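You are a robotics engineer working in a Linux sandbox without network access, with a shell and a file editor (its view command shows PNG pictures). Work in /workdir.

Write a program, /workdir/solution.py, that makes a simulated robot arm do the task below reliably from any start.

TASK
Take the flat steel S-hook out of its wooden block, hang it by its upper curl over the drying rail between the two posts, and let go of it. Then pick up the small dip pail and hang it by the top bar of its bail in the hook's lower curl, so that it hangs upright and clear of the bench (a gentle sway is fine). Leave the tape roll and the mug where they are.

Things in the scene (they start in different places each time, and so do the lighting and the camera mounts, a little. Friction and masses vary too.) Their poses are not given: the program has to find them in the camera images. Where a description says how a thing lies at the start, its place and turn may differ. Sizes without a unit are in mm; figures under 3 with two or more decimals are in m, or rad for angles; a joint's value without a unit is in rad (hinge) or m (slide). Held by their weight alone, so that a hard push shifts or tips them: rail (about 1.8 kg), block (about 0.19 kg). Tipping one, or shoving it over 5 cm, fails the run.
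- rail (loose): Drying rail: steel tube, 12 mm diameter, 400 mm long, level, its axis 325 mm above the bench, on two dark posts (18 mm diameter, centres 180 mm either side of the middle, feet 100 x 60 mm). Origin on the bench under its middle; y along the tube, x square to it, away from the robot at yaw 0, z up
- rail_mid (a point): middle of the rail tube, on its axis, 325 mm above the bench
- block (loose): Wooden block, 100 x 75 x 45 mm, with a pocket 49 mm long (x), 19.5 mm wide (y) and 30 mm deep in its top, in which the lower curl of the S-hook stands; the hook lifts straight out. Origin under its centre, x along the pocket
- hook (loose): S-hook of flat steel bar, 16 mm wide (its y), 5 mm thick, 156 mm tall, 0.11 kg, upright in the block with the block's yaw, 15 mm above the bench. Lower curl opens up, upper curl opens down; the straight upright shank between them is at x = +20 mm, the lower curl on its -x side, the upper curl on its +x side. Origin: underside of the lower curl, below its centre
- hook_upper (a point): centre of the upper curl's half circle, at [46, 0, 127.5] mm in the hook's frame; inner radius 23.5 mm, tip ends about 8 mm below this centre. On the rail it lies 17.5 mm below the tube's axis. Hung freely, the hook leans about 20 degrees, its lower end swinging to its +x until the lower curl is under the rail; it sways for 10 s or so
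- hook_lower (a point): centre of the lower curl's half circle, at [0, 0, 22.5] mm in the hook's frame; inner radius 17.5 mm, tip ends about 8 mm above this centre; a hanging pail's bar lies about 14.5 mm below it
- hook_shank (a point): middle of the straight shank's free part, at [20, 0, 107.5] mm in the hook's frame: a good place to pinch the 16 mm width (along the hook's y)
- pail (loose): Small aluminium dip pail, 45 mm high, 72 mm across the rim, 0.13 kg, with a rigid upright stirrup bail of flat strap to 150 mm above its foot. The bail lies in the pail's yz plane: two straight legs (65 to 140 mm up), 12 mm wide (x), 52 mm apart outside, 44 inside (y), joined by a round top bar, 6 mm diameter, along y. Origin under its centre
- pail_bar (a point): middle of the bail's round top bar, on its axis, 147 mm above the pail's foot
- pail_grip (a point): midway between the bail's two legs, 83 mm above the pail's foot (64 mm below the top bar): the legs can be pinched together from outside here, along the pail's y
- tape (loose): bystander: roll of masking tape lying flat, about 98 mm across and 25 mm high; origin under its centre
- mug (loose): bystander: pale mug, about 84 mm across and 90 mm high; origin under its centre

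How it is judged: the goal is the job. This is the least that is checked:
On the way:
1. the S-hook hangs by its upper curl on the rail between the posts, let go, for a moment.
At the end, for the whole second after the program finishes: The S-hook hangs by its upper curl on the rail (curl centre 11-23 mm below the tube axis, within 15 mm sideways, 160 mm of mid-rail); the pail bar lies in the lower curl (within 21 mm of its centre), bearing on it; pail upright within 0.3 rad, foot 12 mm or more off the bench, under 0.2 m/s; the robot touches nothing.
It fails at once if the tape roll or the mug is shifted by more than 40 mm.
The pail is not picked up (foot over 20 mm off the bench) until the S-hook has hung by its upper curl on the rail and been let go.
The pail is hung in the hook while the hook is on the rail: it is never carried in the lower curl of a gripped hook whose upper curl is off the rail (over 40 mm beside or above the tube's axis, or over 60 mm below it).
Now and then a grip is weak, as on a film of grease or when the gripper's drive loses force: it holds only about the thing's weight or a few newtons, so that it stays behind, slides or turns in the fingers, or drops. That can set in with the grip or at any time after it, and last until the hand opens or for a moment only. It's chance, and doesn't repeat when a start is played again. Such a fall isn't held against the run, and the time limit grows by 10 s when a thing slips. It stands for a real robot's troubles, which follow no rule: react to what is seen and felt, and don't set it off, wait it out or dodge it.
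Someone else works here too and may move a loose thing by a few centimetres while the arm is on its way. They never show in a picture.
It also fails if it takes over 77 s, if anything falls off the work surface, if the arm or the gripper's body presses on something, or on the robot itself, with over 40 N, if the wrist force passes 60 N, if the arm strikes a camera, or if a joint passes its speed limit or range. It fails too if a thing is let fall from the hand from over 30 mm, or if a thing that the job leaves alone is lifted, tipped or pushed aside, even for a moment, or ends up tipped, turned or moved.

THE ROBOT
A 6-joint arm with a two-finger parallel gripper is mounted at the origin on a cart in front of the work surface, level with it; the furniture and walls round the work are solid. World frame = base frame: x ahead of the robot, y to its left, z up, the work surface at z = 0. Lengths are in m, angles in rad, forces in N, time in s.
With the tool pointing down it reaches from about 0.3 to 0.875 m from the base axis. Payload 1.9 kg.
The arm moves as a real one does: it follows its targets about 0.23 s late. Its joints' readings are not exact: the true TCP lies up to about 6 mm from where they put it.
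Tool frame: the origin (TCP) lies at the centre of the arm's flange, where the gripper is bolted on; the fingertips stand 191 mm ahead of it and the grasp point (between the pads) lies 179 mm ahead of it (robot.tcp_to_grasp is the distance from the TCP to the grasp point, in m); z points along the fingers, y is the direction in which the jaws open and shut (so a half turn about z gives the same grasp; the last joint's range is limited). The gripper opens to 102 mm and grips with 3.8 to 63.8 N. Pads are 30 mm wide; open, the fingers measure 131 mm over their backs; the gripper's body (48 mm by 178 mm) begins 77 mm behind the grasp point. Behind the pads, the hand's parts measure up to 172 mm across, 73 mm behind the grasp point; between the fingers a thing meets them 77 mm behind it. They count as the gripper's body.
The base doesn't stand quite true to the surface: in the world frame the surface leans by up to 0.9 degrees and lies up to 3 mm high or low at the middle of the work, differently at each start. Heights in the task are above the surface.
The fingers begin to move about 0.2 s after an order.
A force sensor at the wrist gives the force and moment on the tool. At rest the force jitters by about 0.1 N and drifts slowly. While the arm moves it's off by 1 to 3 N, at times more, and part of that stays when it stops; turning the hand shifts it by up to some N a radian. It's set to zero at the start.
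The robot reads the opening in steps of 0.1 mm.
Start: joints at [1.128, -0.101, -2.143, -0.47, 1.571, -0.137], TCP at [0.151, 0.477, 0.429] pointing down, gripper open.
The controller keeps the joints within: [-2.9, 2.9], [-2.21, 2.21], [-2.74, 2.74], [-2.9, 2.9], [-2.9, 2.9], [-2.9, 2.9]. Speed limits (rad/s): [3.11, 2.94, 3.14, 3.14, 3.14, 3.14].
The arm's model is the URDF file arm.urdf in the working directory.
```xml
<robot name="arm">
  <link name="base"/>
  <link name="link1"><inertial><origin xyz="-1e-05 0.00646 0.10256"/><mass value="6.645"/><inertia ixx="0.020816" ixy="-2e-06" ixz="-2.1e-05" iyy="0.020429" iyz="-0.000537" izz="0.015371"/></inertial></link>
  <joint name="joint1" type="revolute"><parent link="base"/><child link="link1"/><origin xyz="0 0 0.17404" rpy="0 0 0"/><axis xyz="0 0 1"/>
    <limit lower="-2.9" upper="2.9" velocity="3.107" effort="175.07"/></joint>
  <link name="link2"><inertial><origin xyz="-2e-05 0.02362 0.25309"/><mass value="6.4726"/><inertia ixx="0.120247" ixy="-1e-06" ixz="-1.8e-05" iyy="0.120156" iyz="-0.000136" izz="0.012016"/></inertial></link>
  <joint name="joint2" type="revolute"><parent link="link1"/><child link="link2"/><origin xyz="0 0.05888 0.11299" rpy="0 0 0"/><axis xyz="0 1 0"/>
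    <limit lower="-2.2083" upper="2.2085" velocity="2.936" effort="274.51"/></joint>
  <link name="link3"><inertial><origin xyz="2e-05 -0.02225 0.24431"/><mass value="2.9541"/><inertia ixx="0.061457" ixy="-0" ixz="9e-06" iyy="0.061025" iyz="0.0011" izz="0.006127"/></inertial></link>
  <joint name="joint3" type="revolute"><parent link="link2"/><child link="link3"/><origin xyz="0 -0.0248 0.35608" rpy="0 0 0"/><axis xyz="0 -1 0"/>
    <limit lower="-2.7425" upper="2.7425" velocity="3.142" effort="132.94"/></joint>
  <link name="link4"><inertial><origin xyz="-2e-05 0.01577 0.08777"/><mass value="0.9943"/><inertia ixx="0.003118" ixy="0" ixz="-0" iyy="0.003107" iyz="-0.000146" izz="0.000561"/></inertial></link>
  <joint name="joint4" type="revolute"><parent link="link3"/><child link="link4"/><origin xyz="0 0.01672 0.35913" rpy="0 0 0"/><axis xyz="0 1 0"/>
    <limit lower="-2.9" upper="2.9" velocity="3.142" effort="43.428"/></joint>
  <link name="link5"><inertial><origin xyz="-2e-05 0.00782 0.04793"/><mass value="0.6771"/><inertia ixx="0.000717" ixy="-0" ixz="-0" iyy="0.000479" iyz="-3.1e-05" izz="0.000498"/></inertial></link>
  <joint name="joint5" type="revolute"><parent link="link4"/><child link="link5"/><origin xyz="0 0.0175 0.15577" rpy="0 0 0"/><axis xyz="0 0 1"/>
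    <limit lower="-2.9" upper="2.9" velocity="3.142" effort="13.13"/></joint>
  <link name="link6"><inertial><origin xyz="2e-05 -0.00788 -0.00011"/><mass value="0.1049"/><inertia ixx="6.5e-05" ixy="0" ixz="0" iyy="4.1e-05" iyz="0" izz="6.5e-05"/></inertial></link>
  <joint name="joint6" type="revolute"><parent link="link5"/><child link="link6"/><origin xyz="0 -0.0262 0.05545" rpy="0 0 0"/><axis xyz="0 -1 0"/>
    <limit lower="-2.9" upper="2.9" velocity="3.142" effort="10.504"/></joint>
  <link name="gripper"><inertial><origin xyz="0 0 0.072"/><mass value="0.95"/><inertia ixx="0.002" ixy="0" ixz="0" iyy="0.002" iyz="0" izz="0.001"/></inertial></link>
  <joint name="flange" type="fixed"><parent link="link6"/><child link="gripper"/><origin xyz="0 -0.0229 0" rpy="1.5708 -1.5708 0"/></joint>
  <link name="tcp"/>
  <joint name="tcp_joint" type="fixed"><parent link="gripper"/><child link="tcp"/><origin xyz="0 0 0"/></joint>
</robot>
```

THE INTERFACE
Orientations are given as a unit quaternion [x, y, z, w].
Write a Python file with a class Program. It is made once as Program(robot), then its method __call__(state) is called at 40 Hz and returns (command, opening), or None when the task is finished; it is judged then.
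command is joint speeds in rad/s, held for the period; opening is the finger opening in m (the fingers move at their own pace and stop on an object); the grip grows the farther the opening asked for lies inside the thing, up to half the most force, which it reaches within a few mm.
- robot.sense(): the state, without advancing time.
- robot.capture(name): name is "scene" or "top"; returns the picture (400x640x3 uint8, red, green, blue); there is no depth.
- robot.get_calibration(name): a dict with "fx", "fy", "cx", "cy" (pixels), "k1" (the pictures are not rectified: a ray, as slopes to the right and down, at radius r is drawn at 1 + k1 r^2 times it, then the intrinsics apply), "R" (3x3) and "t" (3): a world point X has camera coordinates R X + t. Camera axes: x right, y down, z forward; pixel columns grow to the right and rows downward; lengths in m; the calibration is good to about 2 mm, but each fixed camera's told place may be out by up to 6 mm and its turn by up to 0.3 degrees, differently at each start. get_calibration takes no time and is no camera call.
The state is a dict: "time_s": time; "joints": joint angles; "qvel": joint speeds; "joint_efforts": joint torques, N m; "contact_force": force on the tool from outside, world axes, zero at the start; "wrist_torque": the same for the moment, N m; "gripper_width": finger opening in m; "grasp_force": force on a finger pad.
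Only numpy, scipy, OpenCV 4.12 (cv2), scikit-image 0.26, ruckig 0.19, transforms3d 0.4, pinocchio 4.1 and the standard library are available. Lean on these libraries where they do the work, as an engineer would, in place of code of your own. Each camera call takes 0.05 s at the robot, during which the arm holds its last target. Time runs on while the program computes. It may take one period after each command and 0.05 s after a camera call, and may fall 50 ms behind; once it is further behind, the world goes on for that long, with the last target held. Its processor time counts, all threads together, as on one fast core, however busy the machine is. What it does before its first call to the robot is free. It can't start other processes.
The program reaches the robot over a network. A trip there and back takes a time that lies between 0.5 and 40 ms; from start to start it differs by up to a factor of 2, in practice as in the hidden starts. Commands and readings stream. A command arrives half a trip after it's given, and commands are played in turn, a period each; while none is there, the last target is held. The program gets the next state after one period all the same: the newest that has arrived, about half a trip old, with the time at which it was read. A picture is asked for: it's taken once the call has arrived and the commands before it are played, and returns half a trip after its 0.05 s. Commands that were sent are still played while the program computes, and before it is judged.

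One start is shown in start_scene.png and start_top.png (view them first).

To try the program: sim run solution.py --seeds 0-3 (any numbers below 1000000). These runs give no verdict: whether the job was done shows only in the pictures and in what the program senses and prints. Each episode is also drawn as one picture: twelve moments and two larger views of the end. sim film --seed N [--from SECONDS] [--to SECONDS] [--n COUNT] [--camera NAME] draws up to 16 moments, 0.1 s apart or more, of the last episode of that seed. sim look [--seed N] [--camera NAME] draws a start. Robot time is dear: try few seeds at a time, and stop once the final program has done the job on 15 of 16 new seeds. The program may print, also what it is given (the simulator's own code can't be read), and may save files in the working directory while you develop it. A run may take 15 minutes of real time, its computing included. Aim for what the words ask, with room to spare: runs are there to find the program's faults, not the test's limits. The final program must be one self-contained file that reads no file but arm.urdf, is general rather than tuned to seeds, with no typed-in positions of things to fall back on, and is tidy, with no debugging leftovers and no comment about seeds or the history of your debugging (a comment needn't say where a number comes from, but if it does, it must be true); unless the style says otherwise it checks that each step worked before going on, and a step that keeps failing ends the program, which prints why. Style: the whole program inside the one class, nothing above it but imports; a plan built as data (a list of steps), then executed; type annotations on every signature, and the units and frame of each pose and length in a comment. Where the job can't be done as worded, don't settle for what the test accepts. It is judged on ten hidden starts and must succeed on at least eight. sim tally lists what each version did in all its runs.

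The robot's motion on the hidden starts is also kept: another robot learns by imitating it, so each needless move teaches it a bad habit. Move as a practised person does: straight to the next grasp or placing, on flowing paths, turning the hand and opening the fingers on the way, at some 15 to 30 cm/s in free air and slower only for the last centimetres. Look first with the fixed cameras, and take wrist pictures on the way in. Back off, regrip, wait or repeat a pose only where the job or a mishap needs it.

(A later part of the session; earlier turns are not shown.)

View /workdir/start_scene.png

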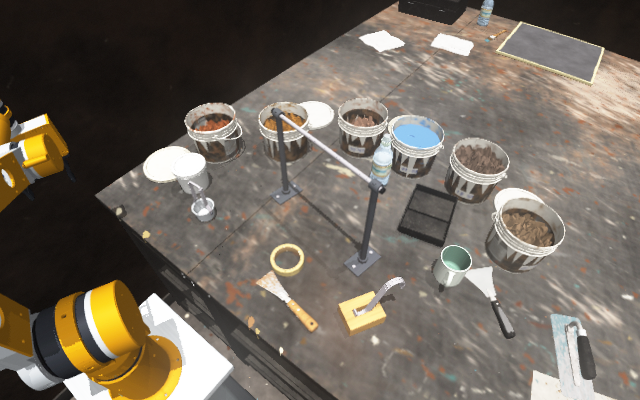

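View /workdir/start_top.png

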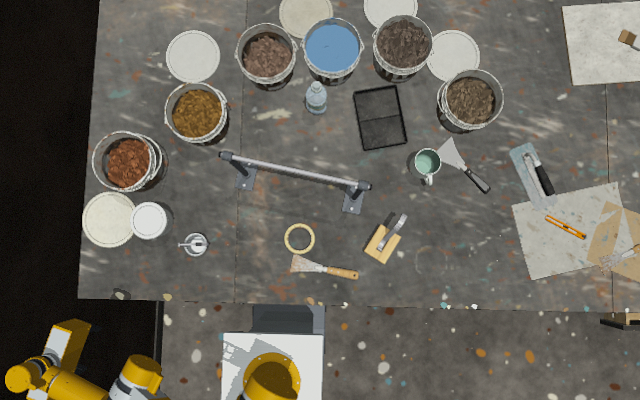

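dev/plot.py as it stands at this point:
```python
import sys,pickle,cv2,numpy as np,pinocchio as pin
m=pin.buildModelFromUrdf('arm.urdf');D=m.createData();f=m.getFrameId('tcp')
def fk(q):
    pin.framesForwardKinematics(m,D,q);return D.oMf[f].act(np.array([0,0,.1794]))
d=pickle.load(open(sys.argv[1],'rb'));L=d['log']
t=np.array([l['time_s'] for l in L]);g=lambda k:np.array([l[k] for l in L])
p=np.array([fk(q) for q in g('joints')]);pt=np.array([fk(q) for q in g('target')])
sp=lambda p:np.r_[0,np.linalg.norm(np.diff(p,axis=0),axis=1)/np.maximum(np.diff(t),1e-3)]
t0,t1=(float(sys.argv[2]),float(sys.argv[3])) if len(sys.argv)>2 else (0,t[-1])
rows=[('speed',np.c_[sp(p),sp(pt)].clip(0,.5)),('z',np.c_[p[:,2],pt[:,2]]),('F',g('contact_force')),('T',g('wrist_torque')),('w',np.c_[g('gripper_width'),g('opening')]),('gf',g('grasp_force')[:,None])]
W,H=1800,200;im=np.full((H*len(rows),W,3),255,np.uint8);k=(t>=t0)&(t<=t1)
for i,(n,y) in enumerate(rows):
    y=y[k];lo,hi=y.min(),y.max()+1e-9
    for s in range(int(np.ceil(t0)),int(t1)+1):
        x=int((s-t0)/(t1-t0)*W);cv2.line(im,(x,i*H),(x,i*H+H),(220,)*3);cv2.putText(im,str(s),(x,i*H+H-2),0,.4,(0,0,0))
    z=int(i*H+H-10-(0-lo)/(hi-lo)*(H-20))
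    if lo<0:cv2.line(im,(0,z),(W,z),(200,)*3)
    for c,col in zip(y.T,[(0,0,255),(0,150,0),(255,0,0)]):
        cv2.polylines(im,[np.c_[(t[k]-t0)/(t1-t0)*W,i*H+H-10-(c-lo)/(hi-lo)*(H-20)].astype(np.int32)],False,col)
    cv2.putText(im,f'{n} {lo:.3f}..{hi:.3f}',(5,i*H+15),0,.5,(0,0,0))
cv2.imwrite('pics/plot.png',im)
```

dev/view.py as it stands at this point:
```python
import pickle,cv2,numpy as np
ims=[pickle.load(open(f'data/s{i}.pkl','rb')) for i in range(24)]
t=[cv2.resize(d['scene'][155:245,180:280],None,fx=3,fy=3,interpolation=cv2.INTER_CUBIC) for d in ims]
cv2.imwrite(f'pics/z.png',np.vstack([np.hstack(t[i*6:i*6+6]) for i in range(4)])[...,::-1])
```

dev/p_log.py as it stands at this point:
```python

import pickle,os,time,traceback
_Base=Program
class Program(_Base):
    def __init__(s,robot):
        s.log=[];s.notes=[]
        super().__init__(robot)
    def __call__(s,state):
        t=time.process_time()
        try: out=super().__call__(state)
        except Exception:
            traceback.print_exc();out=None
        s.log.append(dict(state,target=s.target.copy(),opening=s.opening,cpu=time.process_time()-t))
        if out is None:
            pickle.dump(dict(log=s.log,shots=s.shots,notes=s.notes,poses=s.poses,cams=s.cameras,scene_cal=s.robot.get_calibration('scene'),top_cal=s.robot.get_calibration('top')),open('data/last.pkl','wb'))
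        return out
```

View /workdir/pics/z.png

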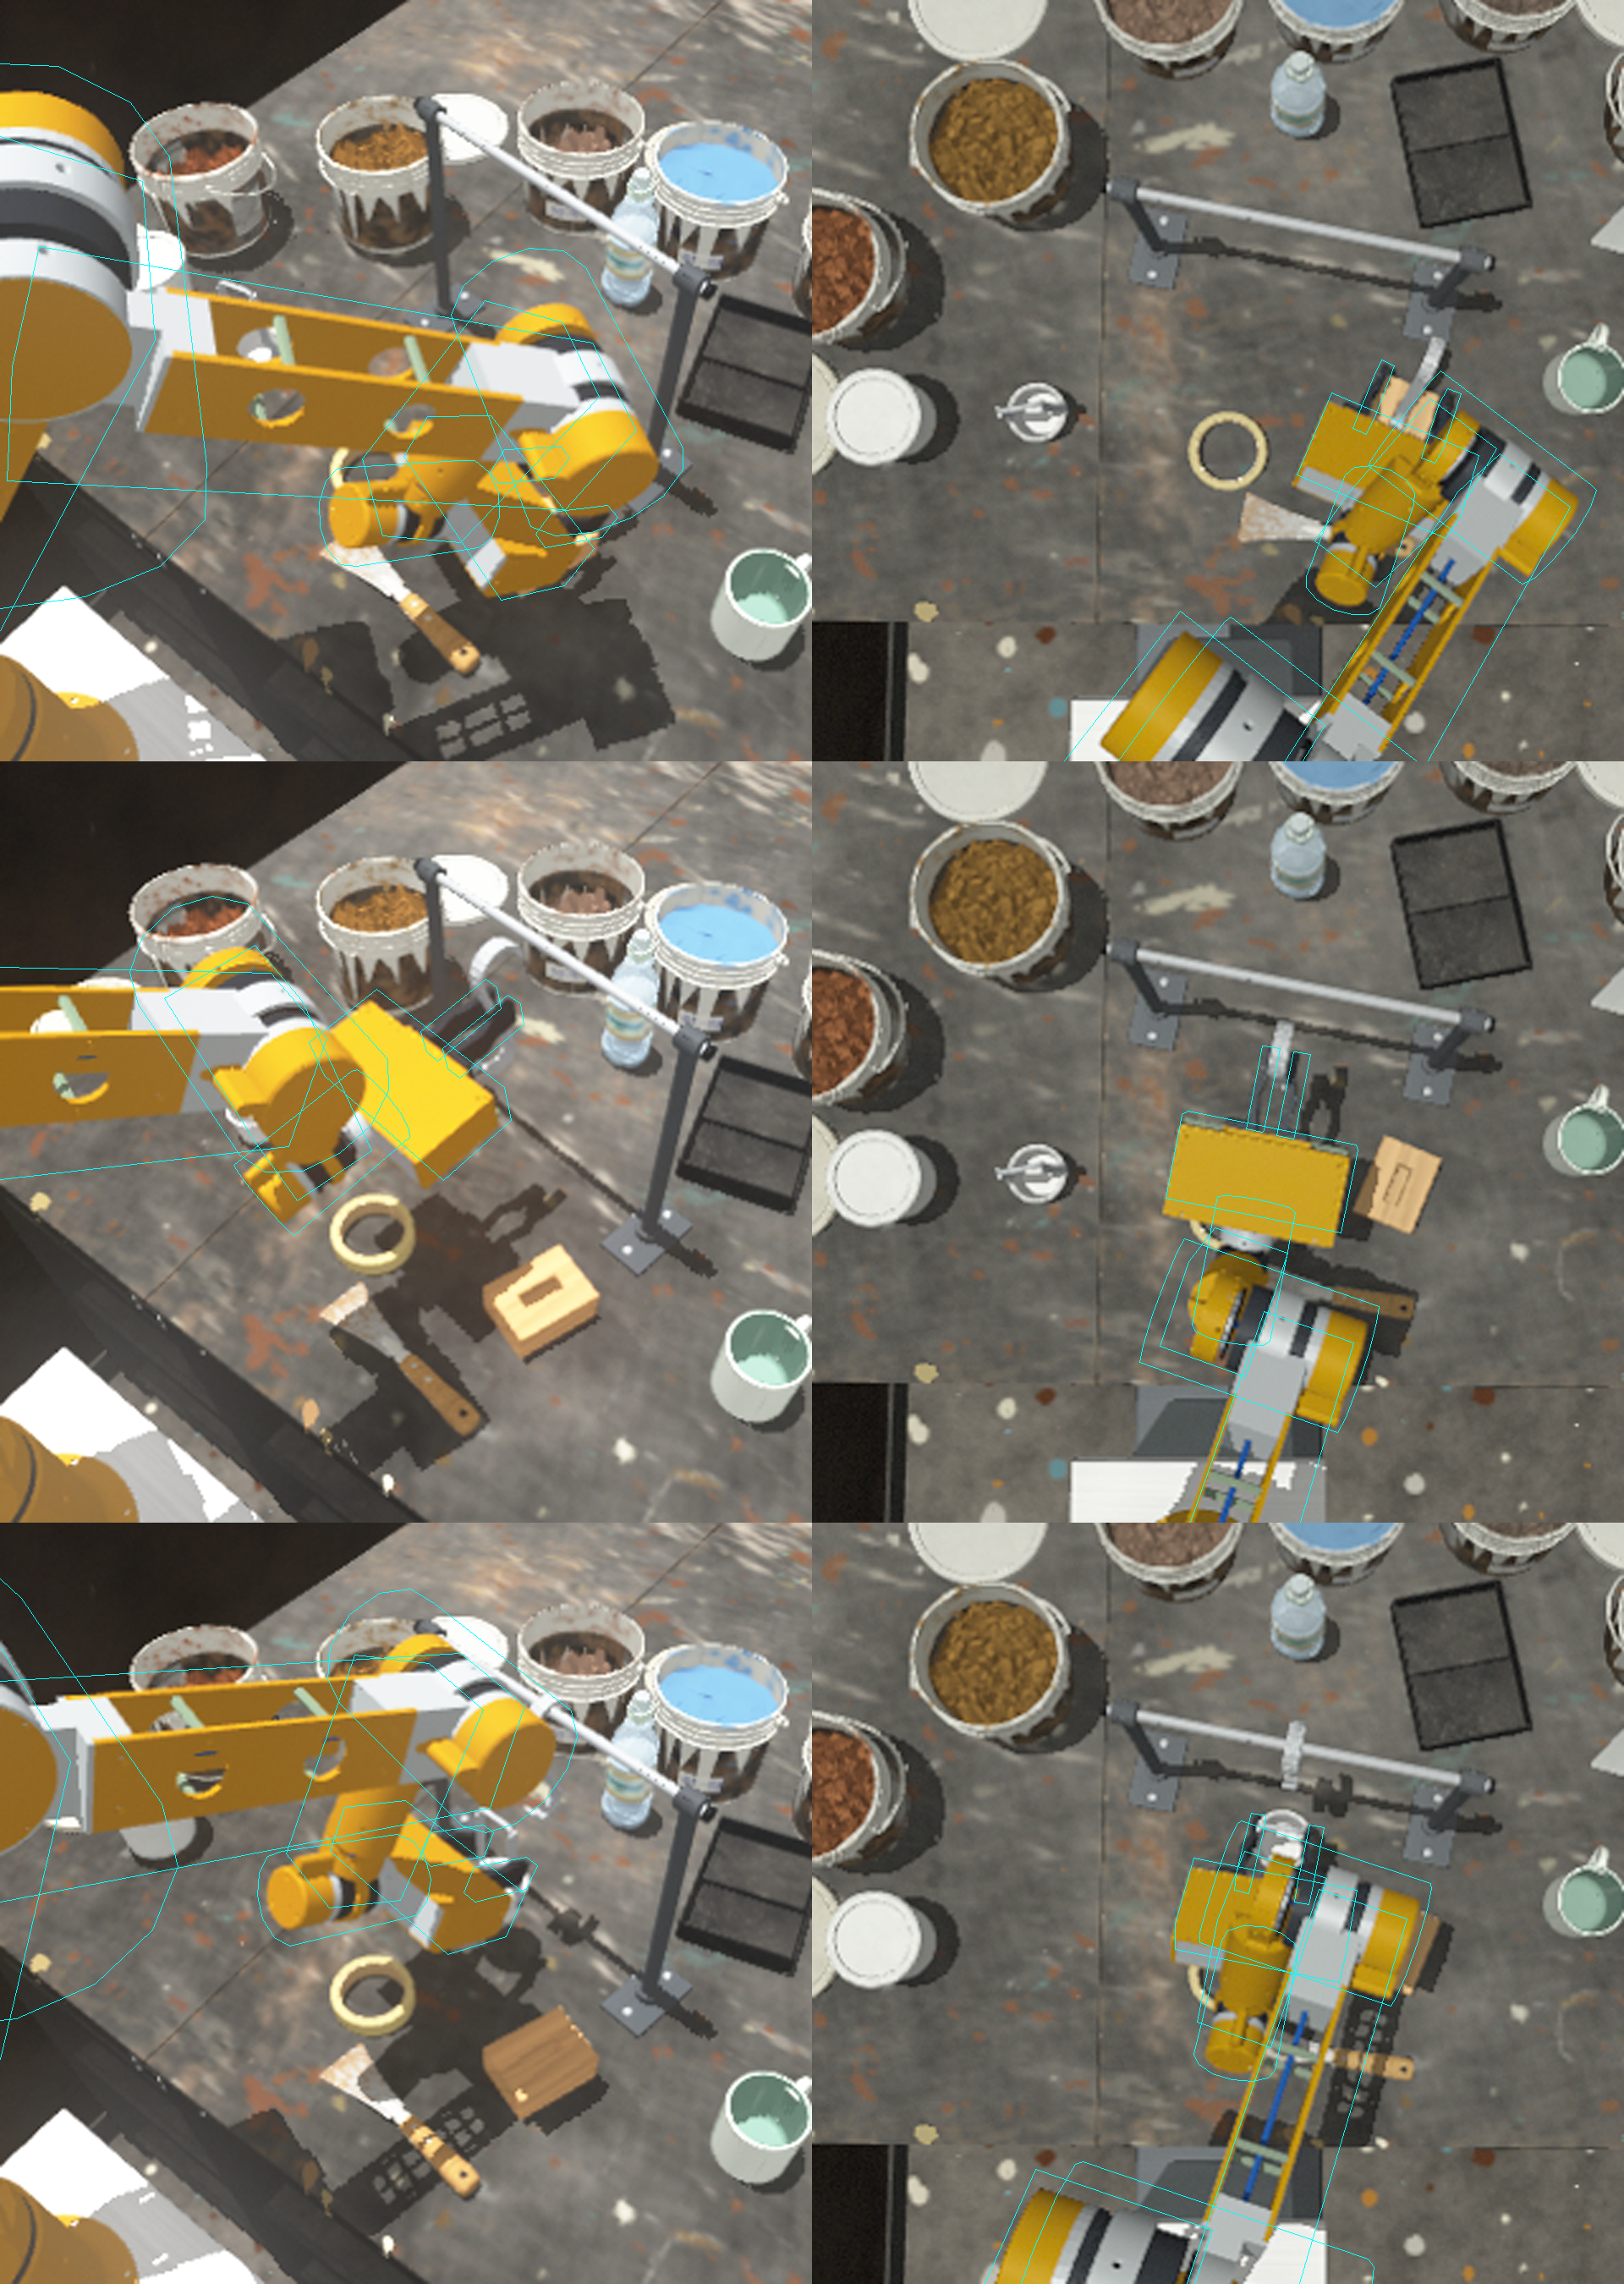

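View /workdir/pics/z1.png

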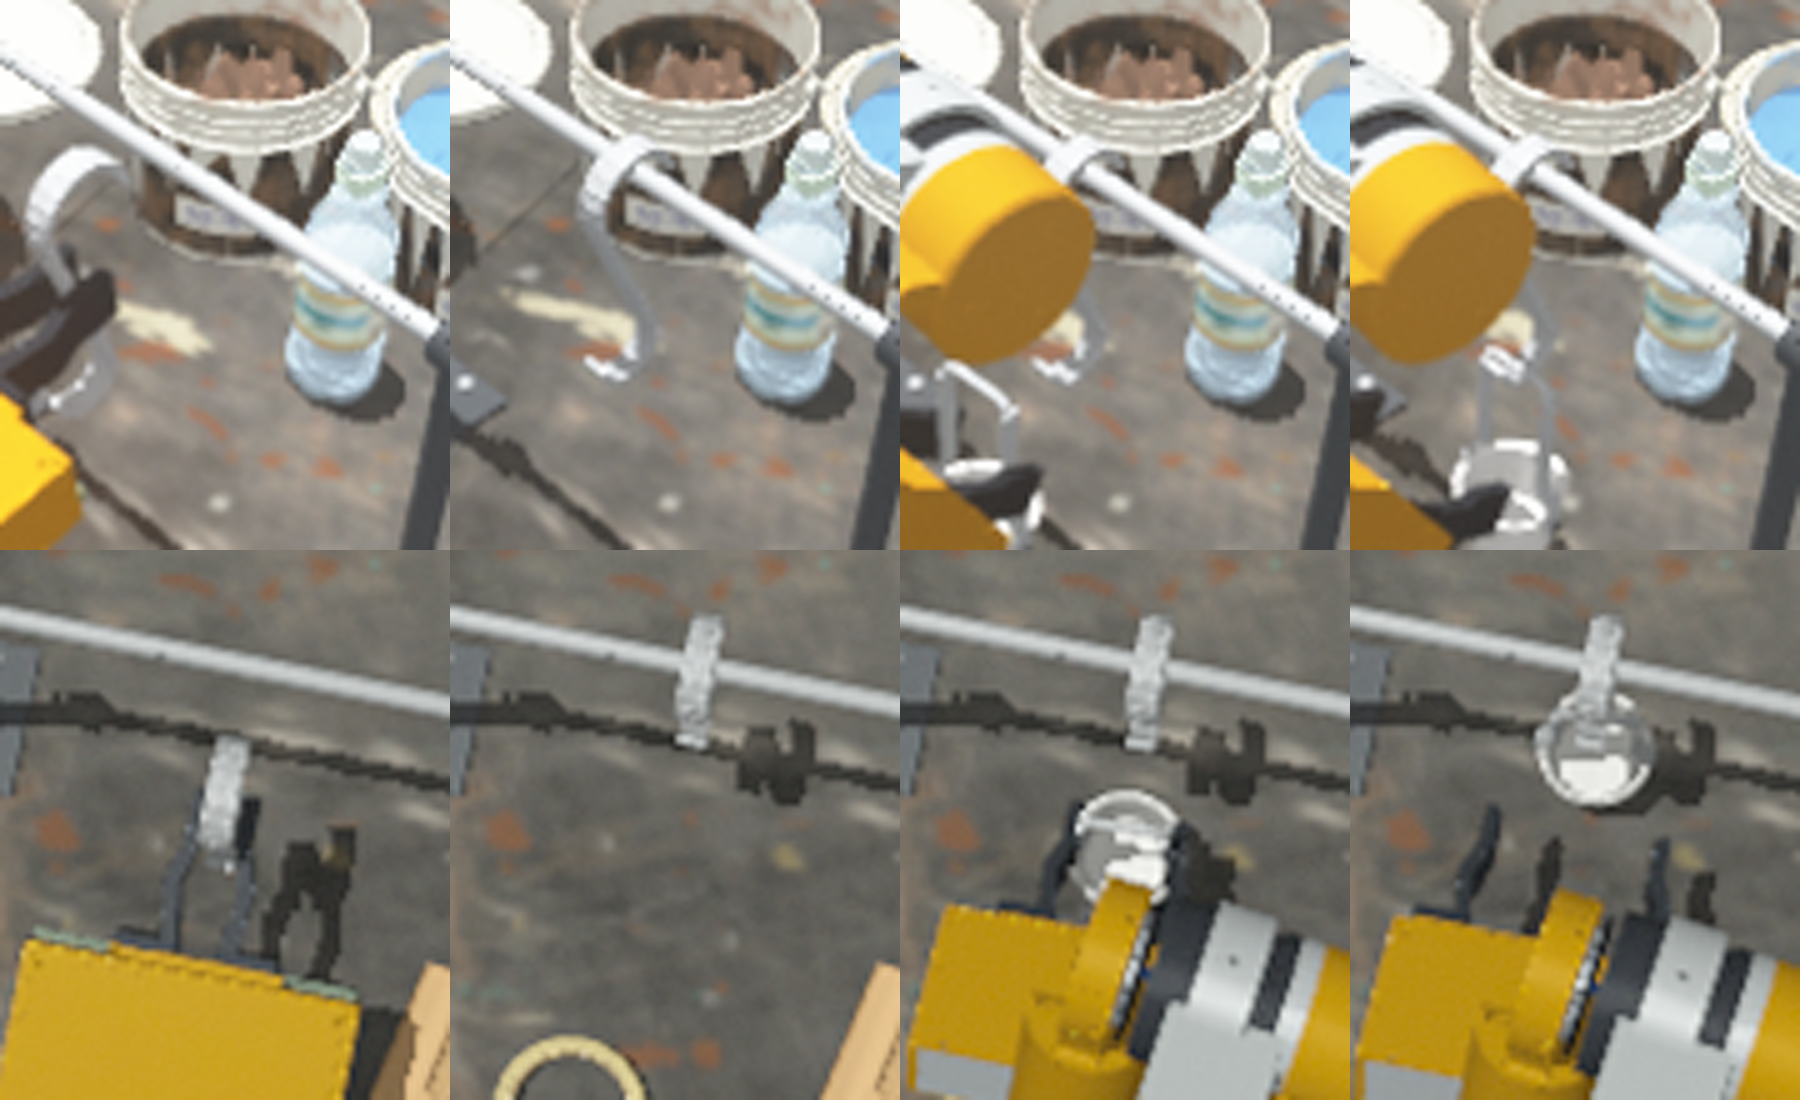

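```bash
cd /workdir; sed -i "s#open('data/last.pkl','wb'))#open('data/run_%d.pkl'%os.getpid(),'wb'));print('LOG data/run_%d.pkl'%os.getpid())#" dev/p_log.py; cat dev/v0.py dev/p_log.py > dev/v0l.py
cat > dev/run.sh <<'E'
#!/bin/bash
# usage: run.sh prog seeds
sim run $1 --seeds $2 > /tmp/out.txt 2>&1
python - <<'P'
import re,os
s=None
for l in open('/tmp/out.txt'):
    m=re.match(r'seed (\d+):',l)
    if m:s=m.group(1)
    m=re.search(r'LOG (\S+)',l)
    if m: os.rename(m.group(1),f'data/r{s}.pkl');continue
    if 'printed:' in l: continue
    print(l.rstrip().replace("(forces smoothed over 0.04 s; joint_speed as a share of its limit)",""))
P
E
chmod +x dev/run.sh; dev/run.sh dev/v0l.py 1-8
cat > dev/multi.py <<'E'
import sys,pickle,cv2,numpy as np
W,H=1800,200;S=sys.argv[1:];im=np.full((H*len(S),W,3),255,np.uint8)
for i,s in enumerate(S):
    L=pickle.load(open(f'data/r{s}.pkl','rb'))['log'];g=lambda k:np.array([l[k] for l in L]);t=g('time_s');T=max(30,t[-1])
    for k in range(int(T)):cv2.line(im,(int(k/T*W),i*H),(int(k/T*W),i*H+H),(225,)*3);cv2.putText(im,str(k),(int(k/T*W),i*H+H-2),0,.35,(0,0,0))
    for y,col in((g('grasp_force')/35,(0,0,255)),(g('gripper_width')/.11,(0,150,0)),((g('wrist_torque')[:,1]+.3)/1.8,(255,0,0))):
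        cv2.polylines(im,[np.c_[t/T*W,i*H+H-10-y.clip(0,1)*(H-20)].astype(np.int32)],False,col)
    cv2.putText(im,s,(5,i*H+35),0,.7,(0,0,0))
cv2.imwrite('pics/plot.png',im)
E
python dev/multi.py 1 2 3 4 5 6 7 8
cat > dev/ends.py <<'E'
import sys,pickle,cv2,numpy as np
T=[]
for s in sys.argv[1:]:
    d=pickle.load(open(f'data/r{s}.pkl','rb'));sh=d['shots']
    f=[x[2] for x in sh if x[1]=='top'];c=[x[2] for x in sh if x[1]=='scene']
    t=np.hstack([cv2.addWeighted(f[0],.5,f[-1],.5,0)[100:290,170:440],c[-1][90:280,230:430]]);t=cv2.resize(t,None,fx=2,fy=2,interpolation=cv2.INTER_CUBIC);cv2.putText(t,s,(3,24),0,.8,(255,255,0),2);T.append(t)
if len(T)%2:T.append(T[0]*0)
cv2.imwrite('pics/z.png',np.vstack([np.hstack(T[i:i+2]) for i in range(0,len(T),2)])[...,::-1])
E
python dev/ends.py 1 2 3 4 5 6 7 8
```

View /workdir/pics/plot.png

View /workdir/pics/z.png

```text
seed 1: ran (29.45 s, 0.27 s of it while the program computed)
  peaks : {'wrist_N': 7.5, 'joint_speed': 0.41}
    contact 13.1917
    contact 25.1083
seed 2: ran (28.88 s, 0.27 s of it while the program computed)
  peaks : {'wrist_N': 7.38, 'joint_speed': 0.42}; upsets: ['rail was moved 19 mm at 19.9 s']
    contact 11.7
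seed 3: ran (31.63 s, 0.28 s of it while the program computed)
  peaks : {'wrist_N': 3.43, 'joint_speed': 0.42}; upsets: ['rail was moved 25 mm at 9.5 s']
seed 4: ran (29.2 s, 0.28 s of it while the program computed)
  peaks : {'wrist_N': 6.41, 'joint_speed': 0.41}
    contact 12.7
    contact 24.8417
seed 5: ran (28.6 s, 0.27 s of it while the program computed)
  peaks : {'wrist_N': 6.42, 'joint_speed': 0.42}
    contact 12.2167
    contact 24.2417
seed 6: ran (29.24 s, 0.26 s of it while the program computed)
  peaks : {'wrist_N': 5.65, 'joint_speed': 0.42}
    contact 12.1917
    contact 24.875
seed 7: ran (28.32 s, 0.25 s of it while the program computed)
  peaks : {'wrist_N': 7.78, 'joint_speed': 0.42}
    contact 12.2
    contact 23.9667
seed 8: ran (29.05 s, 0.27 s of it while the program computed)
  peaks : {'wrist_N': 6.72, 'joint_speed': 0.42}; upsets: ['rail was moved 16 mm at 20.2 s']
    contact 11.8
seed 1 drawn, picture: /workdir/pics/film_35_1.png
seed 2 drawn, picture: /workdir/pics/film_35_2.png
seed 3 drawn, picture: /workdir/pics/film_35_3.png
seed 4 drawn, picture: /workdir/pics/film_35_4.png
seed 5 drawn, picture: /workdir/pics/film_35_5.png
seed 6 drawn, picture: /workdir/pics/film_35_6.png
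seed 7 drawn, picture: /workdir/pics/film_35_7.png
seed 8 drawn, picture: /workdir/pics/film_35_8.png
8 run
```

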